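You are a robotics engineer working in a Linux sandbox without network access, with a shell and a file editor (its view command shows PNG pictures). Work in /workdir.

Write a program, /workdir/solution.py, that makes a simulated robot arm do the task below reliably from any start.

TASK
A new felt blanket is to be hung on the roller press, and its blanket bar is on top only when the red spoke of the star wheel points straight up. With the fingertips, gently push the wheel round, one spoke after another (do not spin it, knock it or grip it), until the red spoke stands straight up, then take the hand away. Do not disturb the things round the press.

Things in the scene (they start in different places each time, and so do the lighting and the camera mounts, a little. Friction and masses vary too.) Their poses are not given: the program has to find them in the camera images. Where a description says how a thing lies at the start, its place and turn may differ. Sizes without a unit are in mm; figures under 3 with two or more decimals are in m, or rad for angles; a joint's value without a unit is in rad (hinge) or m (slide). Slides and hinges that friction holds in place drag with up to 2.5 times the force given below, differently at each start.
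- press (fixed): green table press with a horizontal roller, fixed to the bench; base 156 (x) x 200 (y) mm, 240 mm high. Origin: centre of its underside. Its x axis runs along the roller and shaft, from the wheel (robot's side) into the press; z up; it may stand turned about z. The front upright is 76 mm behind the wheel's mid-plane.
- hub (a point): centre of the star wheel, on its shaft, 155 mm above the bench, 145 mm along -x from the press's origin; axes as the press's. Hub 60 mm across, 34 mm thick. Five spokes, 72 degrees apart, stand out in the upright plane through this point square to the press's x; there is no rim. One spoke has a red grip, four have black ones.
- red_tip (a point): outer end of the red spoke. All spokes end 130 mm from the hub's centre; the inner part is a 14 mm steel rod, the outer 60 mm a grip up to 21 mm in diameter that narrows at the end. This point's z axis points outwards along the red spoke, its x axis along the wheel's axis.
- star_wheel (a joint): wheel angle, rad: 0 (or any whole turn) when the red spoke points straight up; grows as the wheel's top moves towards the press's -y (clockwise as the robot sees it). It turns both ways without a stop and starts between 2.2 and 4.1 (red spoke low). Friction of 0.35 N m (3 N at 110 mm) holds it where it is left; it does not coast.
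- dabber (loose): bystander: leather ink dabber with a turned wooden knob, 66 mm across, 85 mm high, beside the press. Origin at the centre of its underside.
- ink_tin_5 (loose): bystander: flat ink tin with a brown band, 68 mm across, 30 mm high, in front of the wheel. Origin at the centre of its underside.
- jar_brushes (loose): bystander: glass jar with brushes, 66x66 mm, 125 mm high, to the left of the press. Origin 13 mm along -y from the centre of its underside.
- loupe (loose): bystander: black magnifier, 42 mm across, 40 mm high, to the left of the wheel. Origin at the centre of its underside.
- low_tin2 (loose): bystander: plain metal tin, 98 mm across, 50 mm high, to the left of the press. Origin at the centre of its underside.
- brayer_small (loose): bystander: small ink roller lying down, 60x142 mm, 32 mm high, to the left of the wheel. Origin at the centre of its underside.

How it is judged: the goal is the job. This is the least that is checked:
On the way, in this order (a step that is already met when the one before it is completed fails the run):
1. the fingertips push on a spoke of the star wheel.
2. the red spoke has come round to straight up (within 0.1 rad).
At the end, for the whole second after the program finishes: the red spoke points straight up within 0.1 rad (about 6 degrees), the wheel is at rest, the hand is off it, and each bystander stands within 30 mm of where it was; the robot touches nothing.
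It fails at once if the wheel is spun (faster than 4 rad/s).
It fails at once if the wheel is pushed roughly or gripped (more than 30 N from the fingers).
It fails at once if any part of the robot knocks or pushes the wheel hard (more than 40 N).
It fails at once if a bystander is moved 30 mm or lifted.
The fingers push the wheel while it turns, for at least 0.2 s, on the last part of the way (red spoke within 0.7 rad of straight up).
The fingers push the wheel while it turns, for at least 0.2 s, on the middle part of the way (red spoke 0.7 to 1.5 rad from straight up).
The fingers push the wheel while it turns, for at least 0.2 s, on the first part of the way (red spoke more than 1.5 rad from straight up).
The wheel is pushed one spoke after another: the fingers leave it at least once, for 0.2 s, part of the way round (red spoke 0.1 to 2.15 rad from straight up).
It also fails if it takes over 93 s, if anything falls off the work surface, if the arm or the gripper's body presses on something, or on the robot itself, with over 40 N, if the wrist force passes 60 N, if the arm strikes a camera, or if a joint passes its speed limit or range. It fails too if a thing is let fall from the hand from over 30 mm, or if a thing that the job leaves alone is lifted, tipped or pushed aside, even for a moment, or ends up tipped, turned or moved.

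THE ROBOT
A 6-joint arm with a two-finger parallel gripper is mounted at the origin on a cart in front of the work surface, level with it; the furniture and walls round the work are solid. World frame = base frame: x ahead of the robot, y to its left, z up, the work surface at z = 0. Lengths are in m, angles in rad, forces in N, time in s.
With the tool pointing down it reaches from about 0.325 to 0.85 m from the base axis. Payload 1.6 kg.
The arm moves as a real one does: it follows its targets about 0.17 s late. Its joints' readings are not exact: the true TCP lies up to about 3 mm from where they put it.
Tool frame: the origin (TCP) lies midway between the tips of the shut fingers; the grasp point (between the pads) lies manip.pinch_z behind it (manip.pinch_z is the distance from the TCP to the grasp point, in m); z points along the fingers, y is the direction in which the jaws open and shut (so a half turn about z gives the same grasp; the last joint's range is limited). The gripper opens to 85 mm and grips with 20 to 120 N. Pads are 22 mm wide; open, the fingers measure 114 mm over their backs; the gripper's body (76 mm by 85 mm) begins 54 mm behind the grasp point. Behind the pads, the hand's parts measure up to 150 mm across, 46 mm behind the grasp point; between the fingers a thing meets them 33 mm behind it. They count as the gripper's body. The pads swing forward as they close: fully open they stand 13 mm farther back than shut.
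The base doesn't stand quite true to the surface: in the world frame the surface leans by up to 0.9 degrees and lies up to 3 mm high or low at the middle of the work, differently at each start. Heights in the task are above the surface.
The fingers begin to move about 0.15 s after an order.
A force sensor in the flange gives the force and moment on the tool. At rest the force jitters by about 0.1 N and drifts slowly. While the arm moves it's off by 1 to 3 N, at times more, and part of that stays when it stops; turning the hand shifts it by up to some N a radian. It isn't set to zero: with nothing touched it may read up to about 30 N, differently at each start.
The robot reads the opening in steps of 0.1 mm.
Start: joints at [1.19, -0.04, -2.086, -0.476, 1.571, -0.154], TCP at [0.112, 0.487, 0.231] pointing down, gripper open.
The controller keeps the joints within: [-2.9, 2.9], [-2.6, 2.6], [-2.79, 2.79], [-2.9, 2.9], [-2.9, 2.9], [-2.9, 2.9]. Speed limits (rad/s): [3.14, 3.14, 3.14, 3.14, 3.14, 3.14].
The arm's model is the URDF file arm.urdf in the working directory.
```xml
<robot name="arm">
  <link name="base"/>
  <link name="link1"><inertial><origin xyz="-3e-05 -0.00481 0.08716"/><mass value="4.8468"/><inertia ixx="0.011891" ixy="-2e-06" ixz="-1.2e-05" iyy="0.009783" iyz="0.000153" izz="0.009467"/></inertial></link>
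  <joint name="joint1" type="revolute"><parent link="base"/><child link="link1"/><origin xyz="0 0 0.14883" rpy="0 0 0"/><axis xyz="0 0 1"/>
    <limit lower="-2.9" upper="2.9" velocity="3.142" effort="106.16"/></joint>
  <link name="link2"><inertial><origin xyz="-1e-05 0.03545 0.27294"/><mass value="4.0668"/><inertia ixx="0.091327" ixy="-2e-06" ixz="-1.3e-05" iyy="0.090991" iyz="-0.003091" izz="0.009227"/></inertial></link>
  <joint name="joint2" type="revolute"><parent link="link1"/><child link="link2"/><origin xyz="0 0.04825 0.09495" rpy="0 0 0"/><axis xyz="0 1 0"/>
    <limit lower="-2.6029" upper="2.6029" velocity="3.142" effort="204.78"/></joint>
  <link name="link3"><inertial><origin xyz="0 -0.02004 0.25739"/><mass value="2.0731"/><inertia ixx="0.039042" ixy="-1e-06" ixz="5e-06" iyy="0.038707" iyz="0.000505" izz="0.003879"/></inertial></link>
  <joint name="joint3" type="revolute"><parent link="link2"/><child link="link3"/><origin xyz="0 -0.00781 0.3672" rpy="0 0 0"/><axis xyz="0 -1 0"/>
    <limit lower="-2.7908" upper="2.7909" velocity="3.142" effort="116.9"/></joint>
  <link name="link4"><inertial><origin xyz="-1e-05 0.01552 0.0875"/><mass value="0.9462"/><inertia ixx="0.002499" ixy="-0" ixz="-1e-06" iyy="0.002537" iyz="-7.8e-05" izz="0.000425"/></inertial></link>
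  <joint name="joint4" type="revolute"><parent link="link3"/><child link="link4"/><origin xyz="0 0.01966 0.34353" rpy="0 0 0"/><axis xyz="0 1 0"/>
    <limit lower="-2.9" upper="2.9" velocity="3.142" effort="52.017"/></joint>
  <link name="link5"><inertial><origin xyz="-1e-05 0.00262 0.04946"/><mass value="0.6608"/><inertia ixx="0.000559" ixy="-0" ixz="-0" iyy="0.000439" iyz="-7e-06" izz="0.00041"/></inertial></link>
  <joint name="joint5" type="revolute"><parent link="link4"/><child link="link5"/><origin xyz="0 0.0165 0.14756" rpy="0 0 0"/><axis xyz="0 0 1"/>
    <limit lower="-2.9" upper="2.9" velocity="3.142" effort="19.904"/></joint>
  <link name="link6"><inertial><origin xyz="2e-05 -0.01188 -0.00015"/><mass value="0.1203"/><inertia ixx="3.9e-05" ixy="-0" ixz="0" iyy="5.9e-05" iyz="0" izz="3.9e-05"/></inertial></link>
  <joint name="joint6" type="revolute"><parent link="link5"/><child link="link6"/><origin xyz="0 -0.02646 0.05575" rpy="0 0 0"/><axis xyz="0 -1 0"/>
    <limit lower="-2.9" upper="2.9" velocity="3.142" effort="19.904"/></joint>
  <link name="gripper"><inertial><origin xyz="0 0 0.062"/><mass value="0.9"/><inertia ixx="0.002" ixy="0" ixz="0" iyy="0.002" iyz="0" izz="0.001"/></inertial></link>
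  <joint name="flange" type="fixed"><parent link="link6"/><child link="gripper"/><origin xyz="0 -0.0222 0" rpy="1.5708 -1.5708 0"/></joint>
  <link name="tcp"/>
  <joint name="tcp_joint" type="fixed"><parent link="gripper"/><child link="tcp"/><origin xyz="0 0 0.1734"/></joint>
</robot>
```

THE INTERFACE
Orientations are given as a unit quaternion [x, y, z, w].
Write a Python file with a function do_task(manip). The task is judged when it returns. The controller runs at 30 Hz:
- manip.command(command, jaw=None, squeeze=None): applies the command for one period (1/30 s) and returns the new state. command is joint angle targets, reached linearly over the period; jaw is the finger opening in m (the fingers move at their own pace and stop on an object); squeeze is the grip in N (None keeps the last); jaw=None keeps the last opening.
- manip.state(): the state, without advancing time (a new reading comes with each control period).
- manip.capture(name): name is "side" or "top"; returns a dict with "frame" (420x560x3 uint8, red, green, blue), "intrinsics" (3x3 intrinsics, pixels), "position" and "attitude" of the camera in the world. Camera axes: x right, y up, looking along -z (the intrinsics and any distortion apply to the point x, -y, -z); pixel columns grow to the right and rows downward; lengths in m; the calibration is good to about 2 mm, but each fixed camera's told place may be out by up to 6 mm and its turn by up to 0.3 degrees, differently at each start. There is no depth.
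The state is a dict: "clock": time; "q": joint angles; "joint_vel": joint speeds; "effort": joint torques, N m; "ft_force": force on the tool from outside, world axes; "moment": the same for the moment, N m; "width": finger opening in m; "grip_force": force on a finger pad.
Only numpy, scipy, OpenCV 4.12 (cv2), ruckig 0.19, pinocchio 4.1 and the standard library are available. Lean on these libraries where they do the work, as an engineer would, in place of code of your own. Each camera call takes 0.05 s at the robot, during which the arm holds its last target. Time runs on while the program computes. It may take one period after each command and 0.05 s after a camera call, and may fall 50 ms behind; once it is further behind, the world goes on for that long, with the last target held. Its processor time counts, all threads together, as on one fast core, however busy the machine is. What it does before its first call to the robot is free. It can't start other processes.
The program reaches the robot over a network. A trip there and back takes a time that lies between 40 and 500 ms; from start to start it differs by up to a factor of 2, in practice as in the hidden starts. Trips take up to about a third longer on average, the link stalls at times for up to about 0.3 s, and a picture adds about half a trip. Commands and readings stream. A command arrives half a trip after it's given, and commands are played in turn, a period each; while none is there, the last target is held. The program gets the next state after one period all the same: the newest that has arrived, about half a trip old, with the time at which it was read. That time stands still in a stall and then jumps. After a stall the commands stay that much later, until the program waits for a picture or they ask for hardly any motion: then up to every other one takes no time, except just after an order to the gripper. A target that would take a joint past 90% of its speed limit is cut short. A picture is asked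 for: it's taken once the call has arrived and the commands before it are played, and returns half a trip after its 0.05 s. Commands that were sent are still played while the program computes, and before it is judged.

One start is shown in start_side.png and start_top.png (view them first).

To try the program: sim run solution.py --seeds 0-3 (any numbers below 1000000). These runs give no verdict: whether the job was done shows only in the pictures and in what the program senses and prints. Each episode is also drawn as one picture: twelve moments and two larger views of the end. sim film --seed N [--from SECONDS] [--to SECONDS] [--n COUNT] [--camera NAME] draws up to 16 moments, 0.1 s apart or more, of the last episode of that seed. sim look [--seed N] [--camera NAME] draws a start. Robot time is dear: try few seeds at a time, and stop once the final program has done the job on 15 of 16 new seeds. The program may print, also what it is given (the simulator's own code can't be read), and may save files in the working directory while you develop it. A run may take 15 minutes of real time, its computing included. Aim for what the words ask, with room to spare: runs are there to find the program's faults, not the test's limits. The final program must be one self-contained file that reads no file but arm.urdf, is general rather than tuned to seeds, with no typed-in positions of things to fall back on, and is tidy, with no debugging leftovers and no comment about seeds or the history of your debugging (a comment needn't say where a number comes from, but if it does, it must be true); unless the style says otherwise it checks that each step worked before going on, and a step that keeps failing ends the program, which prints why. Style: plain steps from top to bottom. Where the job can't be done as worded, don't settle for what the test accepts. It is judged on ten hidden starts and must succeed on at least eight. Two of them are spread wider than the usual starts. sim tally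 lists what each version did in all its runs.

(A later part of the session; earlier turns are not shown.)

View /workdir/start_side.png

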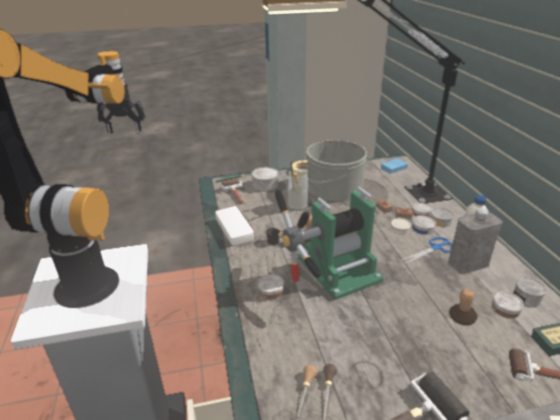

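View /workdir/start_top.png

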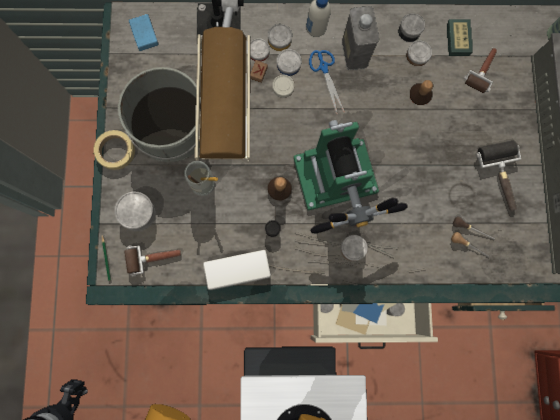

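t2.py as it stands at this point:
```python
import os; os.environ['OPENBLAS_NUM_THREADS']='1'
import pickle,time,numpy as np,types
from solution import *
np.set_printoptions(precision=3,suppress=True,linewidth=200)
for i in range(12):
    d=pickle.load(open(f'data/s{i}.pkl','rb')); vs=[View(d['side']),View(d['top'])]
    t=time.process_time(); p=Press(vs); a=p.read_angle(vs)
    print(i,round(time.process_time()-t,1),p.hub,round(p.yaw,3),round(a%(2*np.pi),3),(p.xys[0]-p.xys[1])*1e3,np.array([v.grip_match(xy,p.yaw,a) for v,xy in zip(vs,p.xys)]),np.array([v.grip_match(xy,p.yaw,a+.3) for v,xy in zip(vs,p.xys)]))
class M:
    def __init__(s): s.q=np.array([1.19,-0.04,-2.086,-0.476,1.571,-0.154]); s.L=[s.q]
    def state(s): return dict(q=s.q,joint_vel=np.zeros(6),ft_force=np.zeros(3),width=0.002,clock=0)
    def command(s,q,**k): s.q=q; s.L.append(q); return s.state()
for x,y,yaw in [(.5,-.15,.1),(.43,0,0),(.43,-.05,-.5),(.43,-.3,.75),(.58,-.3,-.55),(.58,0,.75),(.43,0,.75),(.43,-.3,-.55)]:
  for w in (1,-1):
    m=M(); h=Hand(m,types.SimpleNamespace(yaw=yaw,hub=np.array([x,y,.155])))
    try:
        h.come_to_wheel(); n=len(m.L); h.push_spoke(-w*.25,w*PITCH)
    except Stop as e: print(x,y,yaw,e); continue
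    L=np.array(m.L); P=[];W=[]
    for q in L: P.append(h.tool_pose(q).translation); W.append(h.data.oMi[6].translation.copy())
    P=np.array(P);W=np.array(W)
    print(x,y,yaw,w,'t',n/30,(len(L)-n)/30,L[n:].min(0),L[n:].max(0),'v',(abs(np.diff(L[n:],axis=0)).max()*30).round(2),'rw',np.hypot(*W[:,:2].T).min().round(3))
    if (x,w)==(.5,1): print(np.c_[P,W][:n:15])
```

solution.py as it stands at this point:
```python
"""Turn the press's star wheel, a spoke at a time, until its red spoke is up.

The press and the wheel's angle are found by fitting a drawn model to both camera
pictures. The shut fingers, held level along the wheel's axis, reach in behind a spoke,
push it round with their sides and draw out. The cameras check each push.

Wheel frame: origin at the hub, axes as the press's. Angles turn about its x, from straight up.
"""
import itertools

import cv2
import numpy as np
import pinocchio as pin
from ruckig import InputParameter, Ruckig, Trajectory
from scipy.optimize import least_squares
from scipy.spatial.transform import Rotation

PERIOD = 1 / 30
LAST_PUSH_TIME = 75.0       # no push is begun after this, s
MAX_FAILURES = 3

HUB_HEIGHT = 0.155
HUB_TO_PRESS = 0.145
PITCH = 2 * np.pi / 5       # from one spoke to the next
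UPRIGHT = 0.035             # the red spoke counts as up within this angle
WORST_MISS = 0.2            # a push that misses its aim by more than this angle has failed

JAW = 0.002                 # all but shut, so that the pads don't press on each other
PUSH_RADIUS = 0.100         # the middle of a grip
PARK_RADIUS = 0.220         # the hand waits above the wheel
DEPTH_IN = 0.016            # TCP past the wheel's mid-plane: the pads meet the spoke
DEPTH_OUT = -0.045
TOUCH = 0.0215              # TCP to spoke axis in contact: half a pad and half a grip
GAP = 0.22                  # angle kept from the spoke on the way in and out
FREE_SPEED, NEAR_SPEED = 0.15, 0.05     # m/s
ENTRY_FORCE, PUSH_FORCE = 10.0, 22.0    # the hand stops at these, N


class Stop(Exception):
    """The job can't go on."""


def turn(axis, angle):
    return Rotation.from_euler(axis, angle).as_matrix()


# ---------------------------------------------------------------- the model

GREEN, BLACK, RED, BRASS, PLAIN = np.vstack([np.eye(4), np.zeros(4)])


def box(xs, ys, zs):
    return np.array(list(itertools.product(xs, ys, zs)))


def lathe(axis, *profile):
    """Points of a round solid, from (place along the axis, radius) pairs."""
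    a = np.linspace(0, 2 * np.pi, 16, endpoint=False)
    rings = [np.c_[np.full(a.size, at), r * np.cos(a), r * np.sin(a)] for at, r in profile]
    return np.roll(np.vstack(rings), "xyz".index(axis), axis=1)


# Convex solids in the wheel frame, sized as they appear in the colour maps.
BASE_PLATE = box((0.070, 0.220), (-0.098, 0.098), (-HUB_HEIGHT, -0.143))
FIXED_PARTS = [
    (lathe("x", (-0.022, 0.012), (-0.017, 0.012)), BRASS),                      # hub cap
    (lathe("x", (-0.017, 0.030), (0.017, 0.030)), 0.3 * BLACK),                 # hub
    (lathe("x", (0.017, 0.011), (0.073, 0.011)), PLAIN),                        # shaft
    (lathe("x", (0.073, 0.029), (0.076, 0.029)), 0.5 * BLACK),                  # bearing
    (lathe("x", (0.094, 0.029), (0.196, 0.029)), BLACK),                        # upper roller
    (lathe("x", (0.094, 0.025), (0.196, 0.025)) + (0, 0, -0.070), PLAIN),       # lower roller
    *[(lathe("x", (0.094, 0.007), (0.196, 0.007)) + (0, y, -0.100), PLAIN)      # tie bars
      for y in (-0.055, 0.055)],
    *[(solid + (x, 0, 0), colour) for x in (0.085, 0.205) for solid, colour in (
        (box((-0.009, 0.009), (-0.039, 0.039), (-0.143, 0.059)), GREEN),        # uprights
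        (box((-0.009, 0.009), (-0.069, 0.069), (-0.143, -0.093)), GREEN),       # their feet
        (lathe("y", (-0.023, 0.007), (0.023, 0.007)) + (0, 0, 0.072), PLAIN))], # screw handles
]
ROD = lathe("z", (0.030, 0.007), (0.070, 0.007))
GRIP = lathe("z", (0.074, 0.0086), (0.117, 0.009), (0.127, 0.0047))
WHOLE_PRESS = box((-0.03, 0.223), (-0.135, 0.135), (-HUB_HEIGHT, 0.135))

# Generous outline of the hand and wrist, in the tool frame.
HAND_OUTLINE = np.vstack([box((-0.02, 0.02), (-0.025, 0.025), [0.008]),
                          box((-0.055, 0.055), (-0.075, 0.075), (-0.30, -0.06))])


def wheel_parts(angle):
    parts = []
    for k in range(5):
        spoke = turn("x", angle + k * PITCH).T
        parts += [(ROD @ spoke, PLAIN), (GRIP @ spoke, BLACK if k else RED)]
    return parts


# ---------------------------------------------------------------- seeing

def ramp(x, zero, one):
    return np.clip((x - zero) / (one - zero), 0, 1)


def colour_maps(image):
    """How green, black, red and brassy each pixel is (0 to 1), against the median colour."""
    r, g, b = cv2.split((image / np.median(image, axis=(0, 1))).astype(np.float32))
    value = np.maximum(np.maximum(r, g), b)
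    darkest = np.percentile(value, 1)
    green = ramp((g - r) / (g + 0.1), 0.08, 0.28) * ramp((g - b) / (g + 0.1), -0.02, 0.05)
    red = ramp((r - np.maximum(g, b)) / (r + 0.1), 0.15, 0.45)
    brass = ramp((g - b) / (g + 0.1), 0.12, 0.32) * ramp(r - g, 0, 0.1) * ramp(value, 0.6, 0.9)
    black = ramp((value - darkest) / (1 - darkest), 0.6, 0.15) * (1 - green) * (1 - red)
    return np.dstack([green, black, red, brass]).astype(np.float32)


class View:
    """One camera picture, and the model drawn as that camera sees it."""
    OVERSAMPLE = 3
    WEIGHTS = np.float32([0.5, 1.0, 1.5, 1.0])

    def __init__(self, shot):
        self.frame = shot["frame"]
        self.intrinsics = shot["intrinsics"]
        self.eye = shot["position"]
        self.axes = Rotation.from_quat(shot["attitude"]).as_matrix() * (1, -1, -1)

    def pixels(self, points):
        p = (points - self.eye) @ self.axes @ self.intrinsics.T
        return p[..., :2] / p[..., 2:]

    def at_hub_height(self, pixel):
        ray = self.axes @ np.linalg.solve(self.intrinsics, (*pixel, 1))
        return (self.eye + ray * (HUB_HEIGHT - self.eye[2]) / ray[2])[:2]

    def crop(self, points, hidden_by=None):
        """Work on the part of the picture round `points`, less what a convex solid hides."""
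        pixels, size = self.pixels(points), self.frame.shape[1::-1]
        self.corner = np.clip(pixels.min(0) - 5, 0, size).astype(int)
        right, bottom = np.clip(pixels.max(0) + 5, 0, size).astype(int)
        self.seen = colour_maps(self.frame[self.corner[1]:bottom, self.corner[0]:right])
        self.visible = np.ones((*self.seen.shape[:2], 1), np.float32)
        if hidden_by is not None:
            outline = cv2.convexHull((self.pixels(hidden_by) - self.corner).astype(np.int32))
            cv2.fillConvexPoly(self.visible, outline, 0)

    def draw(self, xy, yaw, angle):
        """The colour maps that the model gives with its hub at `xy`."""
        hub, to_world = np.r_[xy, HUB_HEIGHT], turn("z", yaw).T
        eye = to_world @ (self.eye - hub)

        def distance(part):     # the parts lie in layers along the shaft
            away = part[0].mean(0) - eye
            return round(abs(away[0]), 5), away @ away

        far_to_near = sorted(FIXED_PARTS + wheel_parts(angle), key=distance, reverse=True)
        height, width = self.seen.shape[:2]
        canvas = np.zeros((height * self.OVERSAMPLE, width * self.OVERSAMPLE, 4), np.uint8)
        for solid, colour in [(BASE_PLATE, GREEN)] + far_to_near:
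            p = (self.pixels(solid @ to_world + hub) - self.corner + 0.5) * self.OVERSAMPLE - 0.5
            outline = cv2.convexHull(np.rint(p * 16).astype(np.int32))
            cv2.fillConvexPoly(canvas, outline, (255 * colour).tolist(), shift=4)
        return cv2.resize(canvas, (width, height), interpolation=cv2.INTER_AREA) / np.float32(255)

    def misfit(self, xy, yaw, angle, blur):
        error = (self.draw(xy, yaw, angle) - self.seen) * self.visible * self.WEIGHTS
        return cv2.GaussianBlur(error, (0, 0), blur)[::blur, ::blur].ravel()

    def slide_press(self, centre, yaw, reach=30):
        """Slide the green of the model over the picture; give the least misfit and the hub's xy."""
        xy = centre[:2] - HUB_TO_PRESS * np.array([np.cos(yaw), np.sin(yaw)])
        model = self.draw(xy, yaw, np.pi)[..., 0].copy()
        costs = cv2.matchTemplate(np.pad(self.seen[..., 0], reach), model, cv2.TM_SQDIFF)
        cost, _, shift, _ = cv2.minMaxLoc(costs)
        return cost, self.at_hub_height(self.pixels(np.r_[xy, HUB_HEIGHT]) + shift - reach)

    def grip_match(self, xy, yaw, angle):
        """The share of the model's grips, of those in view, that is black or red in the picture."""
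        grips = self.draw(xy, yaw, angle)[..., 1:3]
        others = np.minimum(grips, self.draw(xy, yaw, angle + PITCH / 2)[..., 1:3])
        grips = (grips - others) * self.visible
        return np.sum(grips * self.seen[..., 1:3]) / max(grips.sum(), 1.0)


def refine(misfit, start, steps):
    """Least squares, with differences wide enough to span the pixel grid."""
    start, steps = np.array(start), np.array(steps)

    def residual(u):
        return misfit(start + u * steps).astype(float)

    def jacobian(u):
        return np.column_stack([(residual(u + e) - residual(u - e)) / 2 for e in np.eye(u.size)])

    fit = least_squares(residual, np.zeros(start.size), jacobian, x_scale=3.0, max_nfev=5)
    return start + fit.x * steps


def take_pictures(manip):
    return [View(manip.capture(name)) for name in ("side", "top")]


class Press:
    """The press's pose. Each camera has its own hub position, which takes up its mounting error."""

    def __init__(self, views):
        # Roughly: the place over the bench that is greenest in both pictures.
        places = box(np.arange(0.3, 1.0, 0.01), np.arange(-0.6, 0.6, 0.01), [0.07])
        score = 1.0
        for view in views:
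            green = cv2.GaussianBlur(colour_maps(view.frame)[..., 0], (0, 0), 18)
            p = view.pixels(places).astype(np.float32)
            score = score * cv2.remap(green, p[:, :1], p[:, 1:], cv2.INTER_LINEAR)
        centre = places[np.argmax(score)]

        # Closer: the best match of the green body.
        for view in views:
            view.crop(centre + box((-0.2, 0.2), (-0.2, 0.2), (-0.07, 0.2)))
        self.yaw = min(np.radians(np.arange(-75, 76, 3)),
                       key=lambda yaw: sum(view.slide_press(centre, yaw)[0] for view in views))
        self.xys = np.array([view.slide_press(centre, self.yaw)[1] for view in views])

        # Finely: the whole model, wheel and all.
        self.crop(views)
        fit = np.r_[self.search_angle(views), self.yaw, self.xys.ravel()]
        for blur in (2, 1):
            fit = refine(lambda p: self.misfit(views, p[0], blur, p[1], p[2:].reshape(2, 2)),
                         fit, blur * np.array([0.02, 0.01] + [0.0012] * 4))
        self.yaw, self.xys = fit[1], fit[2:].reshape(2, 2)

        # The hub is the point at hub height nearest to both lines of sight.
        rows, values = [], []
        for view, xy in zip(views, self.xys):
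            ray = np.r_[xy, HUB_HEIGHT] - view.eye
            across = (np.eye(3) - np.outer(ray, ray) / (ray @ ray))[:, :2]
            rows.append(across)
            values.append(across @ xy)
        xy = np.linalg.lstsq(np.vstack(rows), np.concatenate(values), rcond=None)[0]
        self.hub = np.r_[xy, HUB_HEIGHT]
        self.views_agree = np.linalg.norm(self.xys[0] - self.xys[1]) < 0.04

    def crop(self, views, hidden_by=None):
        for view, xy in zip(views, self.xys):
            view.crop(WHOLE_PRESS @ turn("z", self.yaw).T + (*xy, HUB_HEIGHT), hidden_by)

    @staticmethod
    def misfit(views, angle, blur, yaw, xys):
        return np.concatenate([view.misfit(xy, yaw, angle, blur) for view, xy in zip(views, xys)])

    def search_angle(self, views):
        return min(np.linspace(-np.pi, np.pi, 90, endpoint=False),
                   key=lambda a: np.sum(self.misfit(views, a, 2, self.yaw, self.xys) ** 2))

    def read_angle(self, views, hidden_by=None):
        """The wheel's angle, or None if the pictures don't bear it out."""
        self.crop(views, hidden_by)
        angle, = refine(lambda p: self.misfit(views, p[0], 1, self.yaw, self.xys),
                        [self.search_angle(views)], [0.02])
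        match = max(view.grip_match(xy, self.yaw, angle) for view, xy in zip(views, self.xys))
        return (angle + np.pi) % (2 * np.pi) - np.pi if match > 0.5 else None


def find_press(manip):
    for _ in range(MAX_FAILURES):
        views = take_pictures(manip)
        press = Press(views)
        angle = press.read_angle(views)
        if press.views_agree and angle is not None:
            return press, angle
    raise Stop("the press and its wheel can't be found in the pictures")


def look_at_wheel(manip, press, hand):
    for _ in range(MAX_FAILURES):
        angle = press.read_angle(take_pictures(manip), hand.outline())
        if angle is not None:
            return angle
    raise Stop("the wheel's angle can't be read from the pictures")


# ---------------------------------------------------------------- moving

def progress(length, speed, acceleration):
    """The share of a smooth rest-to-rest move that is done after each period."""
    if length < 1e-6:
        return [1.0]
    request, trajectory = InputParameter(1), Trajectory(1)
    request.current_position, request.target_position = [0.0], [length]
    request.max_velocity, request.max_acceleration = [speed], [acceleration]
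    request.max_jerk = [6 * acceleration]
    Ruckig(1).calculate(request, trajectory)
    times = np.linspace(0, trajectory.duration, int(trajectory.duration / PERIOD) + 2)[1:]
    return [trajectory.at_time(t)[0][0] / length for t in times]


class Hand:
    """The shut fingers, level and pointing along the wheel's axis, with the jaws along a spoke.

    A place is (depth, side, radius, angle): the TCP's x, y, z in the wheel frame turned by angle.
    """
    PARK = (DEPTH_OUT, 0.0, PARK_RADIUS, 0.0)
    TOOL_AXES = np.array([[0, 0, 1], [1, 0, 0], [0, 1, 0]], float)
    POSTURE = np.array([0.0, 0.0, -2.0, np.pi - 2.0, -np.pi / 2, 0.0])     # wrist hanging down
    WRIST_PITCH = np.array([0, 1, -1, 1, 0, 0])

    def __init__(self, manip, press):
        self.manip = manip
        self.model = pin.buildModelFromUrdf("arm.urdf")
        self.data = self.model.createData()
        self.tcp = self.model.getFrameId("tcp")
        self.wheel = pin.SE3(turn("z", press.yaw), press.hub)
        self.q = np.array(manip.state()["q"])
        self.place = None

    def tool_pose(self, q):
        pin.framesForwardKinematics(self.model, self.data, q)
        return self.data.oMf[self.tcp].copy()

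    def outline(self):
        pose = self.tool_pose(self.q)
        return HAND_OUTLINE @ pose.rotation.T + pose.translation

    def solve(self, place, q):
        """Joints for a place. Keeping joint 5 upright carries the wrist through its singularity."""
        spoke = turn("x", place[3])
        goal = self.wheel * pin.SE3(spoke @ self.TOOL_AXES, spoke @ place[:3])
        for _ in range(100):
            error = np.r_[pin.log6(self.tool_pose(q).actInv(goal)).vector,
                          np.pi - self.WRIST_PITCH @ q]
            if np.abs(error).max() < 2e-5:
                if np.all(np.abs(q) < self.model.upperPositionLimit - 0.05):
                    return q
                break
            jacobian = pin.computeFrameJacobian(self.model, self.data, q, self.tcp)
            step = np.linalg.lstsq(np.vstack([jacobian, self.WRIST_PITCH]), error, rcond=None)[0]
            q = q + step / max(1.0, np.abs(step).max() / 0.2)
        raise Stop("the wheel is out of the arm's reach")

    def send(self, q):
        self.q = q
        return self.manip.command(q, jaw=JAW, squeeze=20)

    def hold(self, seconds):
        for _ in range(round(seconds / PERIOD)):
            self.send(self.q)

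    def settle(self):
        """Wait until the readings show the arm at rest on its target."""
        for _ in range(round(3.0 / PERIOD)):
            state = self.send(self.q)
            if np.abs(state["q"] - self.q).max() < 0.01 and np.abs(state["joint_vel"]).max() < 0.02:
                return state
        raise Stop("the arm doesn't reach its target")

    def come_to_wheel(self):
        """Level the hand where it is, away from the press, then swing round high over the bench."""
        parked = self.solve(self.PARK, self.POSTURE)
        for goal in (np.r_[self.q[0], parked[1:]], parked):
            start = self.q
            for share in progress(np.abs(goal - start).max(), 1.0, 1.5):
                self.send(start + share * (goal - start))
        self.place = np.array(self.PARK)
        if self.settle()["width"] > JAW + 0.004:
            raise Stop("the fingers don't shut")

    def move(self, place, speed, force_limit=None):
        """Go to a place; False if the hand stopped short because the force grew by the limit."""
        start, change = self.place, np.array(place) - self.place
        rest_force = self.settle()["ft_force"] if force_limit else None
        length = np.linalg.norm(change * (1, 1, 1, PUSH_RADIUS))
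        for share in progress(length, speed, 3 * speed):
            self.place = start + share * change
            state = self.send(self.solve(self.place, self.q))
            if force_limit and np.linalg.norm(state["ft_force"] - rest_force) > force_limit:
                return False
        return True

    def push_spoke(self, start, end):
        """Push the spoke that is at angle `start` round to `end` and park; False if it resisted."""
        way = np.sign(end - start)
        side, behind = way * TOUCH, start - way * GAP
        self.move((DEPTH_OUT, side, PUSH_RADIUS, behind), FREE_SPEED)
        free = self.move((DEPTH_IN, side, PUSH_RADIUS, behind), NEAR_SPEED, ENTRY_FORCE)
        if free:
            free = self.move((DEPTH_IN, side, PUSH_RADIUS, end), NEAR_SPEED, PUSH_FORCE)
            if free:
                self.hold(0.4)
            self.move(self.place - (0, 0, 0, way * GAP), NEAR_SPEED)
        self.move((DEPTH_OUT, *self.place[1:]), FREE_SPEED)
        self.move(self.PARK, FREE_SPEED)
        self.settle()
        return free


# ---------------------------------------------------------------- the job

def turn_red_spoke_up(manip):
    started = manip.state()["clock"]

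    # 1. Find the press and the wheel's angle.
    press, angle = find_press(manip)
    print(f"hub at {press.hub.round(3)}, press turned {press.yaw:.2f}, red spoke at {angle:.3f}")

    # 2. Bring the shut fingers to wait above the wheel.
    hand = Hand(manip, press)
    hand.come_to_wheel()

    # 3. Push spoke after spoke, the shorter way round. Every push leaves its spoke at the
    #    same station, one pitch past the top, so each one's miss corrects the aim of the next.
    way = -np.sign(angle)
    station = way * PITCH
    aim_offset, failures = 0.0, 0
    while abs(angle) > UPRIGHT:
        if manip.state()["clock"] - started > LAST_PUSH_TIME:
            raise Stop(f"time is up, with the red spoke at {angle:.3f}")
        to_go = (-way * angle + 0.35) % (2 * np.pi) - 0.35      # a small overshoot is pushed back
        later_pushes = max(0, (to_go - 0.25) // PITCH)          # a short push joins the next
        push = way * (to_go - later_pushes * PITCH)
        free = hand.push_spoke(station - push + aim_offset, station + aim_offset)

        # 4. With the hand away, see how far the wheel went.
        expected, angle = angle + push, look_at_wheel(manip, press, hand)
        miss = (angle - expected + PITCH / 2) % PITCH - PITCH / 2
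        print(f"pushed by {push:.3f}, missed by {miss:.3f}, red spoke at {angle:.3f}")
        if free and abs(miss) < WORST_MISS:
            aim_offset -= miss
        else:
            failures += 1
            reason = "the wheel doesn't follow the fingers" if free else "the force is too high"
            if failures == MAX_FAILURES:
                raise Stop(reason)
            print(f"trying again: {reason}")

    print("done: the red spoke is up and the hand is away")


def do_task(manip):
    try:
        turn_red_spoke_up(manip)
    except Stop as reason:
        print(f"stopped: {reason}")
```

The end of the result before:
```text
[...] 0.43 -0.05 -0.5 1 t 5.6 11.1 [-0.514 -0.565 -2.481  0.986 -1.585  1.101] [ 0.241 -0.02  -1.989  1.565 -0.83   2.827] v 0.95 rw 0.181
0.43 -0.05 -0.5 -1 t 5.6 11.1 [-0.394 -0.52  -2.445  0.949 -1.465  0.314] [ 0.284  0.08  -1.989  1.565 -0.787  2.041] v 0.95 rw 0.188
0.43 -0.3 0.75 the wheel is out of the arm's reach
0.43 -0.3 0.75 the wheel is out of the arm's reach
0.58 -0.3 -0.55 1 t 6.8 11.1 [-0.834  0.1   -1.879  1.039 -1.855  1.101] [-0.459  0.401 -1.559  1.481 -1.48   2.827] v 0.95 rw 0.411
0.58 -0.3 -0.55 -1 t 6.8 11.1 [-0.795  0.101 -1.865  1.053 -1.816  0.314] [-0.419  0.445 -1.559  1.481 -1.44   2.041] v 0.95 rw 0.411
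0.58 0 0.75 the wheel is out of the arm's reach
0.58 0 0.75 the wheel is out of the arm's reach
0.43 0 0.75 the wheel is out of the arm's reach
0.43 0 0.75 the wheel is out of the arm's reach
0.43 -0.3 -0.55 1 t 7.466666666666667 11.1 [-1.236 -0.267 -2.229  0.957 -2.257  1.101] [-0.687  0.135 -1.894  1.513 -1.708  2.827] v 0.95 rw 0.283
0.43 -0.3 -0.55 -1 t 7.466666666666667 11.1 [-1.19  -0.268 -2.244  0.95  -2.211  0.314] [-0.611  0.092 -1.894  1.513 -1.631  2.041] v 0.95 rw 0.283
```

```bash
cd /workdir; python3 - <<'E'
s=open('solution.py').read()
def rep(a,b):
    global s
    assert s.count(a)==1,a
    s=s.replace(a,b)
rep('''DEPTH_IN = 0.016            # TCP past the wheel's mid-plane: the pads meet the spoke
DEPTH_OUT = -0.045
TOUCH = 0.0215              # TCP to spoke axis in contact: half a pad and half a grip
''','''PAD_TO_TCP = 0.016
DEPTH_OUT = -0.065          # pads this far from the wheel's mid-plane: the fingers clear the spokes
TOUCH = 0.0215              # pad centre to spoke axis in contact: half a pad and half a grip
''')
rep("FREE_SPEED, NEAR_SPEED = 0.15, 0.05 ","FREE_SPEED, NEAR_SPEED = 0.20, 0.06 ")
rep('''    """The shut fingers, level and pointing along the wheel's axis, with the jaws along a spoke.

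    A place is (depth, side, radius, angle): the TCP's x, y, z in the wheel frame turned by angle.
    """''','''    """The shut fingers, level and pointing through the wheel, their sides flat to a spoke.

    A place is (depth, side, radius, angle): the pads are `side` to the left of the point at
    `radius` on a spoke at `angle`, and shifted by `depth` along the wheel's axis.
    """''')
rep('''    TOOL_AXES = np.array([[0, 0, 1], [1, 0, 0], [0, 1, 0]], float)
''','')
rep("-np.pi / 2, 0.0])     #","-np.pi / 2, np.pi / 2])   #")
rep('''        self.place = None

''','''        self.place = None
        self.pointing = None

''')
a=s.index('        spoke = turn("x", place[3])'); b=s.index('        for _ in range(100)')
s=s[:a]+'''        depth, side, radius, angle = place
        spoke = turn("x", angle)[:, 2]
        left = np.cross(spoke, self.pointing)
        left /= np.linalg.norm(left)
        axes = np.column_stack([left, np.cross(self.pointing, left), self.pointing])
        tcp = (depth, 0, 0) + radius * spoke + side * left + PAD_TO_TCP * self.pointing
        goal = self.wheel * pin.SE3(axes, tcp)
'''+s[b:]
rep('''"""Joints for a place. Keeping joint 5 upright carries the wrist through its singularity."""''','''"""Joints for a place, near `q`, with joint 5's axis kept upright."""''')
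rep('''                if np.all(np.abs(q) < self.model.upperPositionLimit - 0.05):
                    return q
                break
''','''                return q
''')
rep('''    def send(self, q):
''','''    def choose_slant(self):
        """Point along the wheel's axis, or as near to it as the range of joint 5 allows."""
        extremes = list(itertools.product((DEPTH_OUT, 0), (-TOUCH, TOUCH),
                                          (PUSH_RADIUS, PARK_RADIUS), (-1.8, 0.0)))
        extremes.append((DEPTH_OUT, -TOUCH, PUSH_RADIUS, 0.6))
        for slant in np.arange(0, 0.61, 0.04):
            self.pointing = turn("z", -slant)[:, 0]
            parked = self.solve(self.PARK, self.POSTURE)
            if all(np.abs(self.solve(place, parked)).max() < JOINT_RANGE for place in extremes):
                return slant
        raise Stop("the press is turned too far for the wrist")

    def send(self, q):
''')
rep("JAW = 0.002 ","JOINT_RANGE = 2.82\nJAW = 0.002 ")
rep("(DEPTH_IN, side, PUSH_RADIUS, behind)","(0, side, PUSH_RADIUS, behind)")
rep("(DEPTH_IN, side, PUSH_RADIUS, end)","(0, side, PUSH_RADIUS, end)")
rep("progress(length, speed, 3 * speed)","progress(length, speed, 4 * speed)")
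rep("request.max_jerk = [6 * acceleration]","request.max_jerk = [8 * acceleration]")
rep("max(), 1.0, 1.5)","max(), 1.3, 2.0)")
rep('''    hand.come_to_wheel()

    # 3. Push spoke after spoke, the shorter way round. Every push leaves its spoke at the
    #    same station, one pitch past the top, so each one's miss corrects the aim of the next.
    way = -np.sign(angle)
    station = way * PITCH
''','''    print(f"hand slanted by {hand.choose_slant():.2f}")
    hand.come_to_wheel()

    # 3. Push spoke after spoke through the wheel's upper left, the shorter way round. Every push
    #    leaves its spoke at the same station, so each one's miss corrects the aim of the next.
    way = -np.sign(angle)
    station = 0.0 if way > 0 else -PITCH
''')
rep("(to_go - 0.25) // PITCH)  ","(to_go - 0.15) // PITCH)  ")
# faster drawing
rep('''    return Rotation.from_euler(axis, angle).as_matrix()''','''    return pin.utils.rotate(axis, float(angle))''')
a=s.index('    def draw('); b=s.index('    def misfit(self, xy')
s=s[:a]+'''    def draw(self, xy, yaw, angle, oversample=3):
        """The colour maps that the model gives with its hub at `xy`."""
        hub, to_world = np.r_[xy, HUB_HEIGHT], turn("z", yaw).T
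        solids, colours = zip((BASE_PLATE, GREEN), *FIXED_PARTS, *wheel_parts(angle))
        counts = np.array([len(solid) for solid in solids])
        firsts, points = np.cumsum(counts) - counts, np.vstack(solids)

        # Paint the base plate, then the rest from far to near; it lies in layers along the shaft.
        away = np.add.reduceat(points, firsts) / counts[:, None] - to_world @ (self.eye - hub)
        order = np.lexsort((np.linalg.norm(away, axis=1), np.abs(away[:, 0]).round(5)))[::-1]
        pixels = (self.pixels(points @ to_world + hub) - self.corner + 0.5) * oversample - 0.5
        pixels = np.rint(pixels * 16).astype(np.int32)
        height, width = self.seen.shape[:2]
        canvas = np.zeros((height * oversample, width * oversample, 4), np.uint8)
        for i in (0, *order[order > 0]):
            outline = cv2.convexHull(pixels[firsts[i]:firsts[i] + counts[i]])
            cv2.fillConvexPoly(canvas, outline, (255 * colours[i]).tolist(), shift=4)
        return cv2.resize(canvas, (width, height), interpolation=cv2.INTER_AREA) / np.float32(255)

'''+s[b:]
rep("self.draw(xy, yaw, np.pi)[..., 0]","self.draw(xy, yaw, np.pi, oversample=1)[..., 0]")
open('solution.py','w').write(s)
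E
python3 - <<'E'
s=open('/workdir/t2.py').read()
s=s.replace("h.come_to_wheel(); n=len(m.L); h.push_spoke(-w*.25,w*PITCH)","t=time.process_time(); sl=h.choose_slant(); t=time.process_time()-t; h.come_to_wheel(); n=len(m.L); h.push_spoke(*((-1.4,0) if w>0 else (.15,-PITCH)))")
s=s.replace("for x,y,yaw in [(.5,-.15,.1),(.43,0,0),(.43,-.05,-.5),(.43,-.3,.75),(.58,-.3,-.55),(.58,0,.75),(.43,0,.75),(.43,-.3,-.55)]:\n","for X,Y,yaw in [(.645,-.16,.08),(.6,-.27,.53),(.69,-.27,.53),(.6,-.05,.53),(.6,-.05,-.37),(.575,-.32,.7),(.575,0,0),(.575,0,.7),(.575,-.05,-.55),(.72,-.32,-.55)]:\n  x,y=round(X-.145*np.cos(yaw),3),round(Y-.145*np.sin(yaw),3)\n")
s=s.replace("print(x,y,yaw,w,'t',n/30,(len(L)-n)/30","print(x,y,yaw,w,round(sl,2),round(t,2),'t',round(n/30,1),round((len(L)-n)/30,1)")
s+='''
import cProfile,pstats
cProfile.run('Press(vs).read_angle(vs)','/tmp/p'); pstats.Stats('/tmp/p').sort_stats('tottime').print_stats(8)
'''
open('/workdir/t2.py','w').write(s)
E
python3 t2.py
```

```text
0 3.3 [ 0.486 -0.249  0.155] 0.005 3.746 [-4.713 -0.778] [0.868 0.919] [0.346 0.411]
1 2.7 [ 0.549 -0.254  0.155] 0.418 2.797 [  7.462 -14.147] [0.848 0.937] [0.093 0.537]
2 2.6 [ 0.516 -0.205  0.155] 0.122 3.346 [-1.501  2.015] [0.776 0.84 ] [0.288 0.445]
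3 2.5 [ 0.54  -0.192  0.155] -0.069 2.374 [ 0.857 -2.218] [0.774 0.882] [0.403 0.41 ]
4 3.2 [ 0.541 -0.096  0.155] -0.272 3.336 [ 5.251 -2.698] [0.637 0.926] [0.423 0.41 ]
5 5.0 [ 0.502 -0.209  0.155] -0.363 2.313 [ 0.92  -3.037] [0.807 0.892] [0.435 0.408]
6 4.3 [ 0.524 -0.233  0.155] 0.327 4.062 [2.921 9.833] [0.85  0.961] [0.168 0.524]
7 3.6 [ 0.464 -0.062  0.155] 0.017 2.776 [-4.652  1.691] [0.787 0.883] [0.415 0.39 ]
8 4.2 [ 0.517 -0.149  0.155] 0.521 3.841 [ 2.856 -6.424] [0.811 0.931] [0.161 0.477]
9 4.2 [ 0.467 -0.201  0.155] 0.347 3.56 [-10.187   0.614] [0.801 0.869] [0.361 0.523]
10 4.2 [ 0.477 -0.247  0.155] -0.135 3.17 [0.578 4.589] [0.485 0.909] [0.289 0.445]
11 3.9 [ 0.488 -0.099  0.155] 0.089 2.476 [10.299  7.059] [0.729 0.861] [0.27  0.378]
0.5 -0.172 0.08 1 0.0 0.04 t 6.5 9.0 [-0.958 -0.287 -2.44   0.628 -2.609 -0.049] [-0.552  0.216 -1.797  1.486 -2.203  1.571] v 1.59 rw 0.253
[[ 0.113  0.487  0.232  0.113  0.487  0.427]
 [ 0.146  0.458  0.227  0.117  0.484  0.419]
 [ 0.24   0.381  0.268  0.126  0.47   0.399]
 [ 0.303  0.37   0.366  0.127  0.454  0.388]
 [ 0.301  0.438  0.449  0.117  0.438  0.38 ]
 [ 0.224  0.531  0.465  0.095  0.416  0.373]
 [ 0.087  0.569  0.423  0.064  0.382  0.367]
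 [-0.057  0.511  0.38   0.031  0.336  0.371]
 [-0.099  0.474  0.375  0.021  0.319  0.375]
 [-0.007  0.484  0.375  0.081  0.309  0.375]
 [ 0.268  0.403  0.375  0.242  0.209  0.375]
 [ 0.457  0.159  0.375  0.319  0.021  0.375]
 [ 0.471 -0.112  0.375  0.28  -0.154  0.375]]
0.5 -0.172 0.08 -1 0.0 0.04 t 6.5 8.8 [-1.043 -0.233 -2.261  0.946 -2.694  0.314] [-0.59   0.204 -1.797  1.486 -2.241  1.941] v 1.27 rw 0.274
0.475 -0.343 0.53 the press is turned too far for the wrist
0.475 -0.343 0.53 the press is turned too far for the wrist
0.565 -0.343 0.53 1 0.4 0.09 t 6.7 9.0 [-1.085  0.173 -1.958  0.782 -2.786 -0.053] [-0.913  0.477 -1.128  1.576 -2.614  1.571] v 1.7 rw 0.391
0.565 -0.343 0.53 -1 0.4 0.09 t 6.7 8.8 [-1.093  0.267 -1.754  1.027 -2.794  0.339] [-0.933  0.678 -1.115  1.576 -2.634  1.914] v 1.27 rw 0.438
0.475 -0.123 0.53 the press is turned too far for the wrist
0.475 -0.123 0.53 the press is turned too far for the wrist
0.465 0.002 -0.37 1 0.0 0.03 t 4.5 9.0 [ 0.07  -0.337 -2.22   0.676 -1.13  -0.049] [ 0.48   0.328 -1.924  1.536 -0.721  1.571] v 1.59 rw 0.254
0.465 0.002 -0.37 -1 0.0 0.03 t 4.5 8.8 [-0.212 -0.404 -2.363  0.959 -1.412  0.314] [ 0.366  0.148 -1.943  1.536 -0.835  1.941] v 1.27 rw 0.22
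0.464 -0.413 0.7 the wheel is out of the arm's reach
0.464 -0.413 0.7 the wheel is out of the arm's reach
0.43 0.0 0 1 0.0 0.03 t 5.8 9.0 [-0.503 -0.588 -2.598  0.623 -2.074 -0.049] [ 0.305  0.083 -2.073  1.654 -1.266  1.571] v 1.97 rw 0.185
0.43 0.0 0 -1 0.0 0.04 t 5.8 8.8 [-0.812 -0.587 -2.448  0.958 -2.382  0.314] [ 0.052 -0.144 -2.073  1.654 -1.518  1.941] v 1.27 rw 0.185
0.464 -0.093 0.7 the wheel is out of the arm's reach
0.464 -0.093 0.7 the wheel is out of the arm's reach
0.451 0.026 -0.55 1 0.0 0.03 t 4.0 9.0 [ 0.249 -0.211 -2.045  0.736 -0.771 -0.049] [ 0.577  0.414 -1.775  1.499 -0.444  1.571] v 1.59 rw 0.287
0.451 0.026 -0.55 -1 0.0 0.03 t 4.0 8.8 [ 0.037 -0.299 -2.3    0.984 -0.984  0.314] [ 0.514  0.247 -1.843  1.499 -0.507  1.941] v 1.27 rw 0.238
0.596 -0.244 -0.55 1 0.0 0.03 t 5.3 9.0 [-0.477  0.079 -1.881  0.796 -1.498 -0.049] [-0.158  0.586 -1.583  1.479 -1.178  1.571] v 1.59 rw 0.405
0.596 -0.244 -0.55 -1 0.0 0.03 t 5.3 8.8 [-0.631  0.075 -1.908  1.055 -1.652  0.314] [-0.273  0.457 -1.583  1.479 -1.294  1.941] v 1.27 rw 0.394
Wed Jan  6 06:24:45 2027    /tmp/p

         155288 function calls (155286 primitive calls) in 4.043 seconds

   Ordered by: internal time
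   List reduced from 281 to 8 due to restriction <8>

   ncalls  tottime  percall  cumtime  percall filename:lineno(function)
      658    0.839    0.001    0.839    0.001 {resize}
      104    0.542    0.005    0.542    0.005 {matchTemplate}
      552    0.488    0.001    0.488    0.001 {GaussianBlur}
      550    0.420    0.001    2.766    0.005 /workdir/solution.py:164(misfit)
      658    0.420    0.001    1.998    0.003 /workdir/solution.py:145(draw)
    16450    0.257    0.000    0.257    0.000 {fillConvexPoly}
    16450    0.110    0.000    0.110    0.000 {convexHull}
```

```bash
cd /workdir; cat > t3.py <<'E'
import types,numpy as np
from solution import *
np.set_printoptions(precision=2,suppress=True,linewidth=200)
m=types.SimpleNamespace(state=lambda:dict(q=np.zeros(6)))
for x,y,yaw in [(.475,-.123,.53),(.475,-.343,.53),(.464,-.413,.7)]:
  h=Hand(m,types.SimpleNamespace(yaw=yaw,hub=np.array([x,y,.155])))
  for sl in (0,.2,.4,.6):
    h.pointing=turn('z',-sl)[:,0]
    try:
        p=h.solve(h.PARK,h.POSTURE); print(x,y,sl,p,h.solve((DEPTH_OUT,TOUCH,.1,-1.8),p),h.solve((DEPTH_OUT,-TOUCH,.1,.6),p))
    except Stop as e: print(sl,e)
E
python3 t3.py
```

```text
0.475 -0.123 0 [-1.04  0.01 -1.65  1.48 -3.14  1.57] [-1.04  0.19 -2.38  0.57 -3.14 -0.23] [-1.04  0.33 -1.74  1.08 -3.14  2.17]
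0.475 -0.123 0.2 [-1.03 -0.1  -1.76  1.48 -2.93  1.57] [-1.03  0.1  -2.5   0.54 -2.93 -0.23] [-1.04  0.23 -1.87  1.04 -2.94  2.16]
0.475 -0.123 0.4 [-0.98 -0.2  -1.84  1.5  -2.68  1.57] [-0.96  0.02 -2.59  0.53 -2.66 -0.25] [-1.01  0.13 -1.99  1.02 -2.71  2.13]
0.475 -0.123 0.6 [-0.89 -0.27 -1.9   1.52 -2.39  1.57] [-0.82 -0.05 -2.65  0.53 -2.32 -0.28] [-0.96  0.05 -2.08  1.02 -2.46  2.08]
0.475 -0.343 0 [-1.25  0.54 -0.97  1.63 -3.35  1.57] [-1.29  0.56 -1.79  0.79 -3.39 -0.23] [-1.22  0.82 -0.94  1.38 -3.32  2.17]
0.475 -0.343 0.2 [-1.26  0.41 -1.17  1.56 -3.16  1.57] [-1.31  0.47 -1.94  0.73 -3.21 -0.23] [-1.24  0.7  -1.16  1.29 -3.14  2.16]
0.475 -0.343 0.4 [-1.25  0.29 -1.33  1.52 -2.95  1.57] [-1.31  0.39 -2.07  0.68 -3.01 -0.25] [-1.23  0.58 -1.35  1.21 -2.93  2.13]
0.475 -0.343 0.6 [-1.22  0.19 -1.45  1.5  -2.72  1.57] [-1.28  0.32 -2.19  0.63 -2.78 -0.28] [-1.22  0.49 -1.5   1.16 -2.72  2.08]
0 the wheel is out of the arm's reach
0.464 -0.413 0.2 [-1.3   0.79 -0.56  1.79 -3.37  1.57] [-1.38  0.7  -1.53  0.91 -3.45 -0.23] [-1.26  1.09 -0.44  1.61 -3.33  2.16]
0.464 -0.413 0.4 [-1.31  0.62 -0.85  1.67 -3.18  1.57] [-1.4   0.61 -1.69  0.84 -3.27 -0.25] [-1.27  0.9  -0.8   1.44 -3.14  2.13]
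0.464 -0.413 0.6 [-1.3   0.48 -1.06  1.6  -2.97  1.57] [-1.4   0.53 -1.84  0.77 -3.07 -0.28] [-1.27  0.76 -1.05  1.34 -2.94  2.08]
```

```bash
cd /workdir; python3 - <<'E'
s=open('solution.py').read()
def rep(a,b):
    global s
    assert s.count(a)==1,a
    s=s.replace(a,b)
a=s.index('        extremes = list('); b=s.index('    def send(')
s=s[:a]+'''        extremes = list(itertools.product((DEPTH_OUT, 0), (-TOUCH, TOUCH), [PUSH_RADIUS],
                                          (-1.7, -0.9, 0.0, 0.5)))
        for slant in np.arange(0, MAX_SLANT, 0.04):
            self.pointing = turn("z", -slant)[:, 0]
            try:
                parked = self.solve(self.PARK, self.POSTURE)
                joints = [parked] + [self.solve(place, parked) for place in extremes]
            except Stop:
                continue
            if np.abs(joints).max() < JOINT_RANGE:
                return slant
        raise Stop("the arm can't reach the wheel with the hand level")

'''+s[b:]
rep("JOINT_RANGE = 2.82\n","JOINT_RANGE = 2.84          # short of the joints' stops\nMAX_SLANT = 0.85            # between the fingers and the wheel's axis\n")
rep("GAP = 0.22 ","GAP = 0.28 ")
rep("WORST_MISS = 0.2 ","WORST_MISS = 0.25")
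rep("10.0, 22.0","10.0, 25.0")
rep("FREE_SPEED, NEAR_SPEED = 0.20","FREE_SPEED, NEAR_SPEED = 0.16")
open('solution.py','w').write(s)
E
sed -i 's/for i in range(12)/for i in range(0)/; /cProfile/d' t2.py; python3 t2.py | grep -v '^ \?\[' 
cat > wrap.txt <<'E'


import pickle as _p
_do = do_task
class _M:
    def __init__(s, m): s.m = m; s.log = []; s.shots = []
    def state(s): return s.m.state()
    def command(s, q, **k):
        st = s.m.command(q, **k); s.log.append((np.array(q), st)); return st
    def capture(s, n):
        c = s.m.capture(n); s.shots.append((len(s.log), c)); return c
def do_task(manip):
    m = _M(manip)
    try: _do(m)
    finally:
        k = int(m.shots[1][1]['position'][0] * 1e8)
        _p.dump((m.log, m.shots), open(f"data/run_{k}.pkl", "wb")); print("log", k)
E
cat solution.py wrap.txt > dev.py; sim run dev.py --seeds 2
```

```text
0.5 -0.172 0.08 1 0.0 0.04 t 6.5 9.7 [-0.958 -0.289 -2.445  0.602 -2.609 -0.109] [-0.552  0.234 -1.797  1.486 -2.203  1.571] v 1.27 rw 0.253
0.5 -0.172 0.08 -1 0.0 0.04 t 6.5 9.4 [-1.049 -0.227 -2.247  0.946 -2.7    0.314] [-0.59   0.218 -1.797  1.486 -2.241  2.001] v 0.99 rw 0.276
0.475 -0.343 0.53 1 0.56 0.45 t 6.9 9.7 [-1.302 -0.049 -2.216  0.671 -2.843 -0.129] [-1.049  0.307 -1.431  1.499 -2.59   1.571] v 1.49 rw 0.309
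0.475 -0.343 0.53 -1 0.56 0.45 t 6.9 9.4 [-1.29   0.067 -2.038  0.957 -2.831  0.366] [-1.093  0.464 -1.424  1.499 -2.634  1.941] v 0.98 rw 0.361
0.565 -0.343 0.53 1 0.36 0.31 t 6.8 9.7 [-1.093  0.187 -1.944  0.778 -2.833 -0.117] [-0.924  0.501 -1.096  1.587 -2.665  1.571] v 1.36 rw 0.395
0.565 -0.343 0.53 -1 0.36 0.29 t 6.8 9.4 [-1.098  0.296 -1.731  1.034 -2.839  0.334] [-0.942  0.717 -1.064  1.587 -2.683  1.976] v 0.99 rw 0.449
0.475 -0.123 0.53 1 0.32 0.28 t 6.7 9.7 [-1.004 -0.455 -2.571  0.593 -2.785 -0.115] [-0.661  0.087 -1.811  1.489 -2.441  1.571] v 1.34 rw 0.194
0.475 -0.123 0.53 -1 0.32 0.27 t 6.7 9.4 [-1.028 -0.318 -2.322  0.956 -2.809  0.33 ] [-0.699  0.171 -1.811  1.489 -2.48   1.981] v 0.99 rw 0.24
0.465 0.002 -0.37 1 0.0 0.03 t 4.5 9.7 [ 0.07  -0.337 -2.23   0.654 -1.13  -0.109] [ 0.485  0.339 -1.922  1.536 -0.716  1.571] v 1.27 rw 0.254
0.465 0.002 -0.37 -1 0.0 0.03 t 4.5 9.4 [-0.232 -0.413 -2.377  0.959 -1.433  0.314] [ 0.354  0.148 -1.943  1.536 -0.847  2.001] v 0.99 rw 0.217
0.464 -0.413 0.7 1 0.84 0.66 t 6.8 9.7 [-1.409  0.094 -2.055  0.716 -2.839 -0.163] [-1.116  0.405 -1.252  1.54  -2.546  1.571] v 1.86 rw 0.361
0.464 -0.413 0.7 -1 0.84 0.68 t 6.8 9.4 [-1.376  0.206 -1.934  0.976 -2.806  0.453] [-1.142  0.579 -1.237  1.54  -2.572  1.868] v 0.92 rw 0.394
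0.43 0.0 0 1 0.0 0.03 t 5.8 9.7 [-0.503 -0.588 -2.608  0.593 -2.074 -0.109] [ 0.316  0.101 -2.073  1.654 -1.255  1.571] v 1.67 rw 0.185
0.43 0.0 0 -1 0.0 0.03 t 5.8 9.4 [-0.834 -0.587 -2.442  0.958 -2.405  0.314] [ 0.052 -0.144 -2.073  1.654 -1.518  2.001] v 1.02 rw 0.185
0.464 -0.093 0.7 1 0.48 0.4 t 6.7 9.7 [-1.062 -0.548 -2.629  0.593 -2.853 -0.123] [-0.654  0.009 -1.848  1.498 -2.445  1.571] v 1.43 rw 0.172
0.464 -0.093 0.7 -1 0.48 0.38 t 6.7 9.4 [-1.053 -0.383 -2.392  0.978 -2.844  0.351] [-0.705  0.113 -1.848  1.498 -2.496  1.957] v 0.98 rw 0.221
0.451 0.026 -0.55 1 0.0 0.03 t 4.0 9.7 [ 0.249 -0.211 -2.048  0.716 -0.771 -0.109] [ 0.579  0.423 -1.771  1.499 -0.442  1.571] v 1.27 rw 0.287
0.451 0.026 -0.55 -1 0.0 0.03 t 4.0 9.4 [ 0.02  -0.313 -2.318  0.984 -1.001  0.314] [ 0.507  0.247 -1.847  1.499 -0.513  2.001] v 0.99 rw 0.234
0.596 -0.244 -0.55 1 0.0 0.03 t 5.3 9.7 [-0.477  0.079 -1.888  0.779 -1.498 -0.109] [-0.153  0.594 -1.583  1.479 -1.174  1.571] v 1.27 rw 0.405
0.596 -0.244 -0.55 -1 0.0 0.03 t 5.3 9.4 [-0.645  0.074 -1.916  1.066 -1.666  0.314] [-0.284  0.457 -1.583  1.479 -1.305  2.001] v 0.99 rw 0.393
seed 2: ran (44.07 s, 1.56 s of it while the program computed)
  peaks (forces smoothed over 0.04 s; joint_speed as a share of its limit): {'wrist_N': 10.83, 'joint_speed': 0.44}
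  printed:
    hub at [ 0.516 -0.205  0.155], press turned 0.12, red spoke at -2.937
    hand slanted by 0.00
    pushed by 0.424, missed by -0.046, red spoke at -2.559
    pushed by 1.303, missed by -0.002, red spoke at -1.259
    pushed by 1.259, missed by -0.005, red spoke at -0.005
    done: the red spoke is up and the hand is away
    log 33288349
seed 2 drawn, picture: /workdir/pics/film_13_2.png
1 run
```

View /workdir/pics/film_13_2.png

```bash
cd /workdir; cat > an.py <<'E'
import os,sys; os.environ['OPENBLAS_NUM_THREADS']='1'
import pickle,numpy as np,cv2,types
from solution import *
np.set_printoptions(precision=3,suppress=True,linewidth=200)
rows=[]
for k in sys.argv[1:]:
    log,shots=pickle.load(open(f'data/run_{k}.pkl','rb'))
    p=Press([View(s) for _,s in shots[:2]]); h=Hand(types.SimpleNamespace(state=lambda:log[0][1]),p)
    for j in range(2,len(shots),2):
        vs=[View(s) for _,s in shots[j:j+2]]; h.q=log[shots[j][0]-1][0]
        a=p.read_angle(vs,h.outline())
        one=[refine(lambda x:v.misfit(xy,p.yaw,x[0],1),[a],[.02])[0] for v,xy in zip(vs,p.xys)]
        free=refine(lambda x:p.misfit(vs,x[0],1,x[1],x[2:].reshape(2,2)),np.r_[a,p.yaw,p.xys.ravel()],[.02,.01]+[.0012]*4)
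        print(k,round(a,3),'side/top',np.array(one),'refit',free[0].round(3),'match',np.array([v.grip_match(xy,p.yaw,a) for v,xy in zip(vs,p.xys)]),
           'off', np.array([v.grip_match(xy,p.yaw,a+.3) for v,xy in zip(vs,p.xys)]))
    t=np.array([s['clock'] for _,s in log]);F=np.array([s['ft_force'] for _,s in log]);F-=F[shots[2][0]-1]
    F=F@turn('z',p.yaw)
    im=np.full((300,1000,3),255,np.uint8)
    for y in range(-15,16,5): cv2.line(im,(0,150-y*8),(1000,150-y*8),(210,210,210))
    for c,col in enumerate([(0,0,255),(0,160,0),(255,0,0)]): cv2.polylines(im,[np.c_[t*1000/t[-1],150-F[:,c]*8].astype(np.int32)],False,col)
    ims=[]
    for v,xy in zip(vs,p.xys):
        c=v.pixels(np.r_[xy,.155]).astype(int); f=cv2.resize(np.ascontiguousarray(v.frame[c[1]-75:c[1]+75,c[0]-75:c[0]+75,::-1]),None,fx=2,fy=2,interpolation=cv2.INTER_CUBIC)
        for aa in (-.1,.1):
            q=(v.pixels(np.r_[xy,.155]+turn('z',p.yaw)@turn('x',aa)@[0,0,.13])-c+75.5)*2; cv2.circle(f,tuple(q.astype(int)),1,(255,255,0),-1)
        ims.append(f)
    rows.append(np.hstack([im]+ims))
cv2.imwrite('pics/an.png',np.vstack(rows))
E
python3 an.py 33288349
```

View /workdir/pics/an.png

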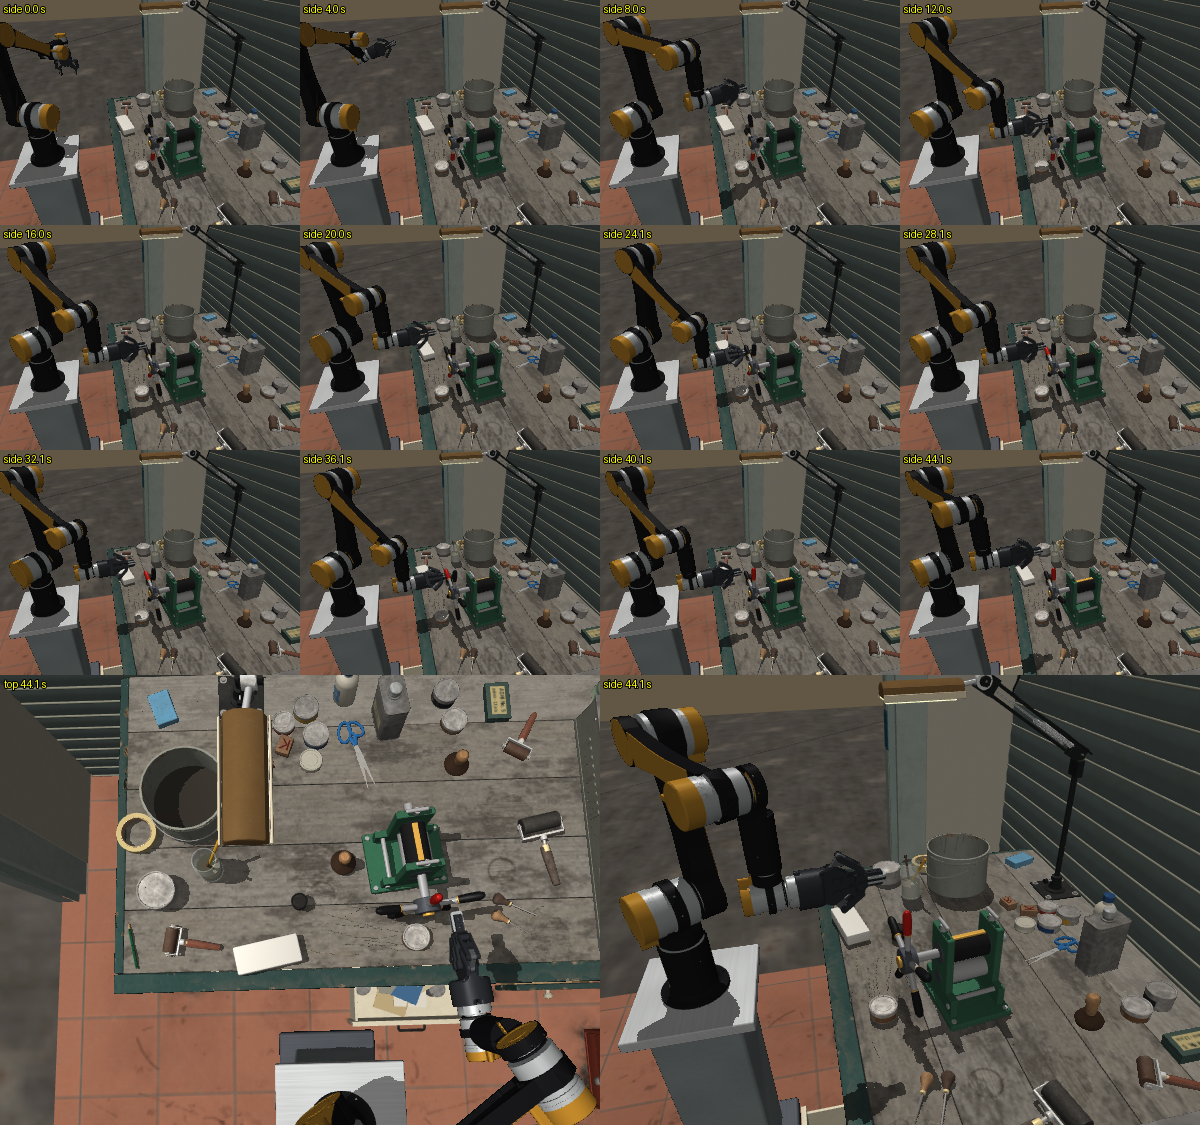

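```text
33288349 -2.559 side/top [-2.559 -2.551] refit -2.56 match [0.77  0.871] off [0.197 0.426]
33288349 -1.259 side/top [-1.261 -1.256] refit -1.261 match [0.821 0.893] off [0.231 0.412]
33288349 -0.005 side/top [-0.005 -0.005] refit -0.006 match [0.769 0.837] off [0.205 0.404]
```

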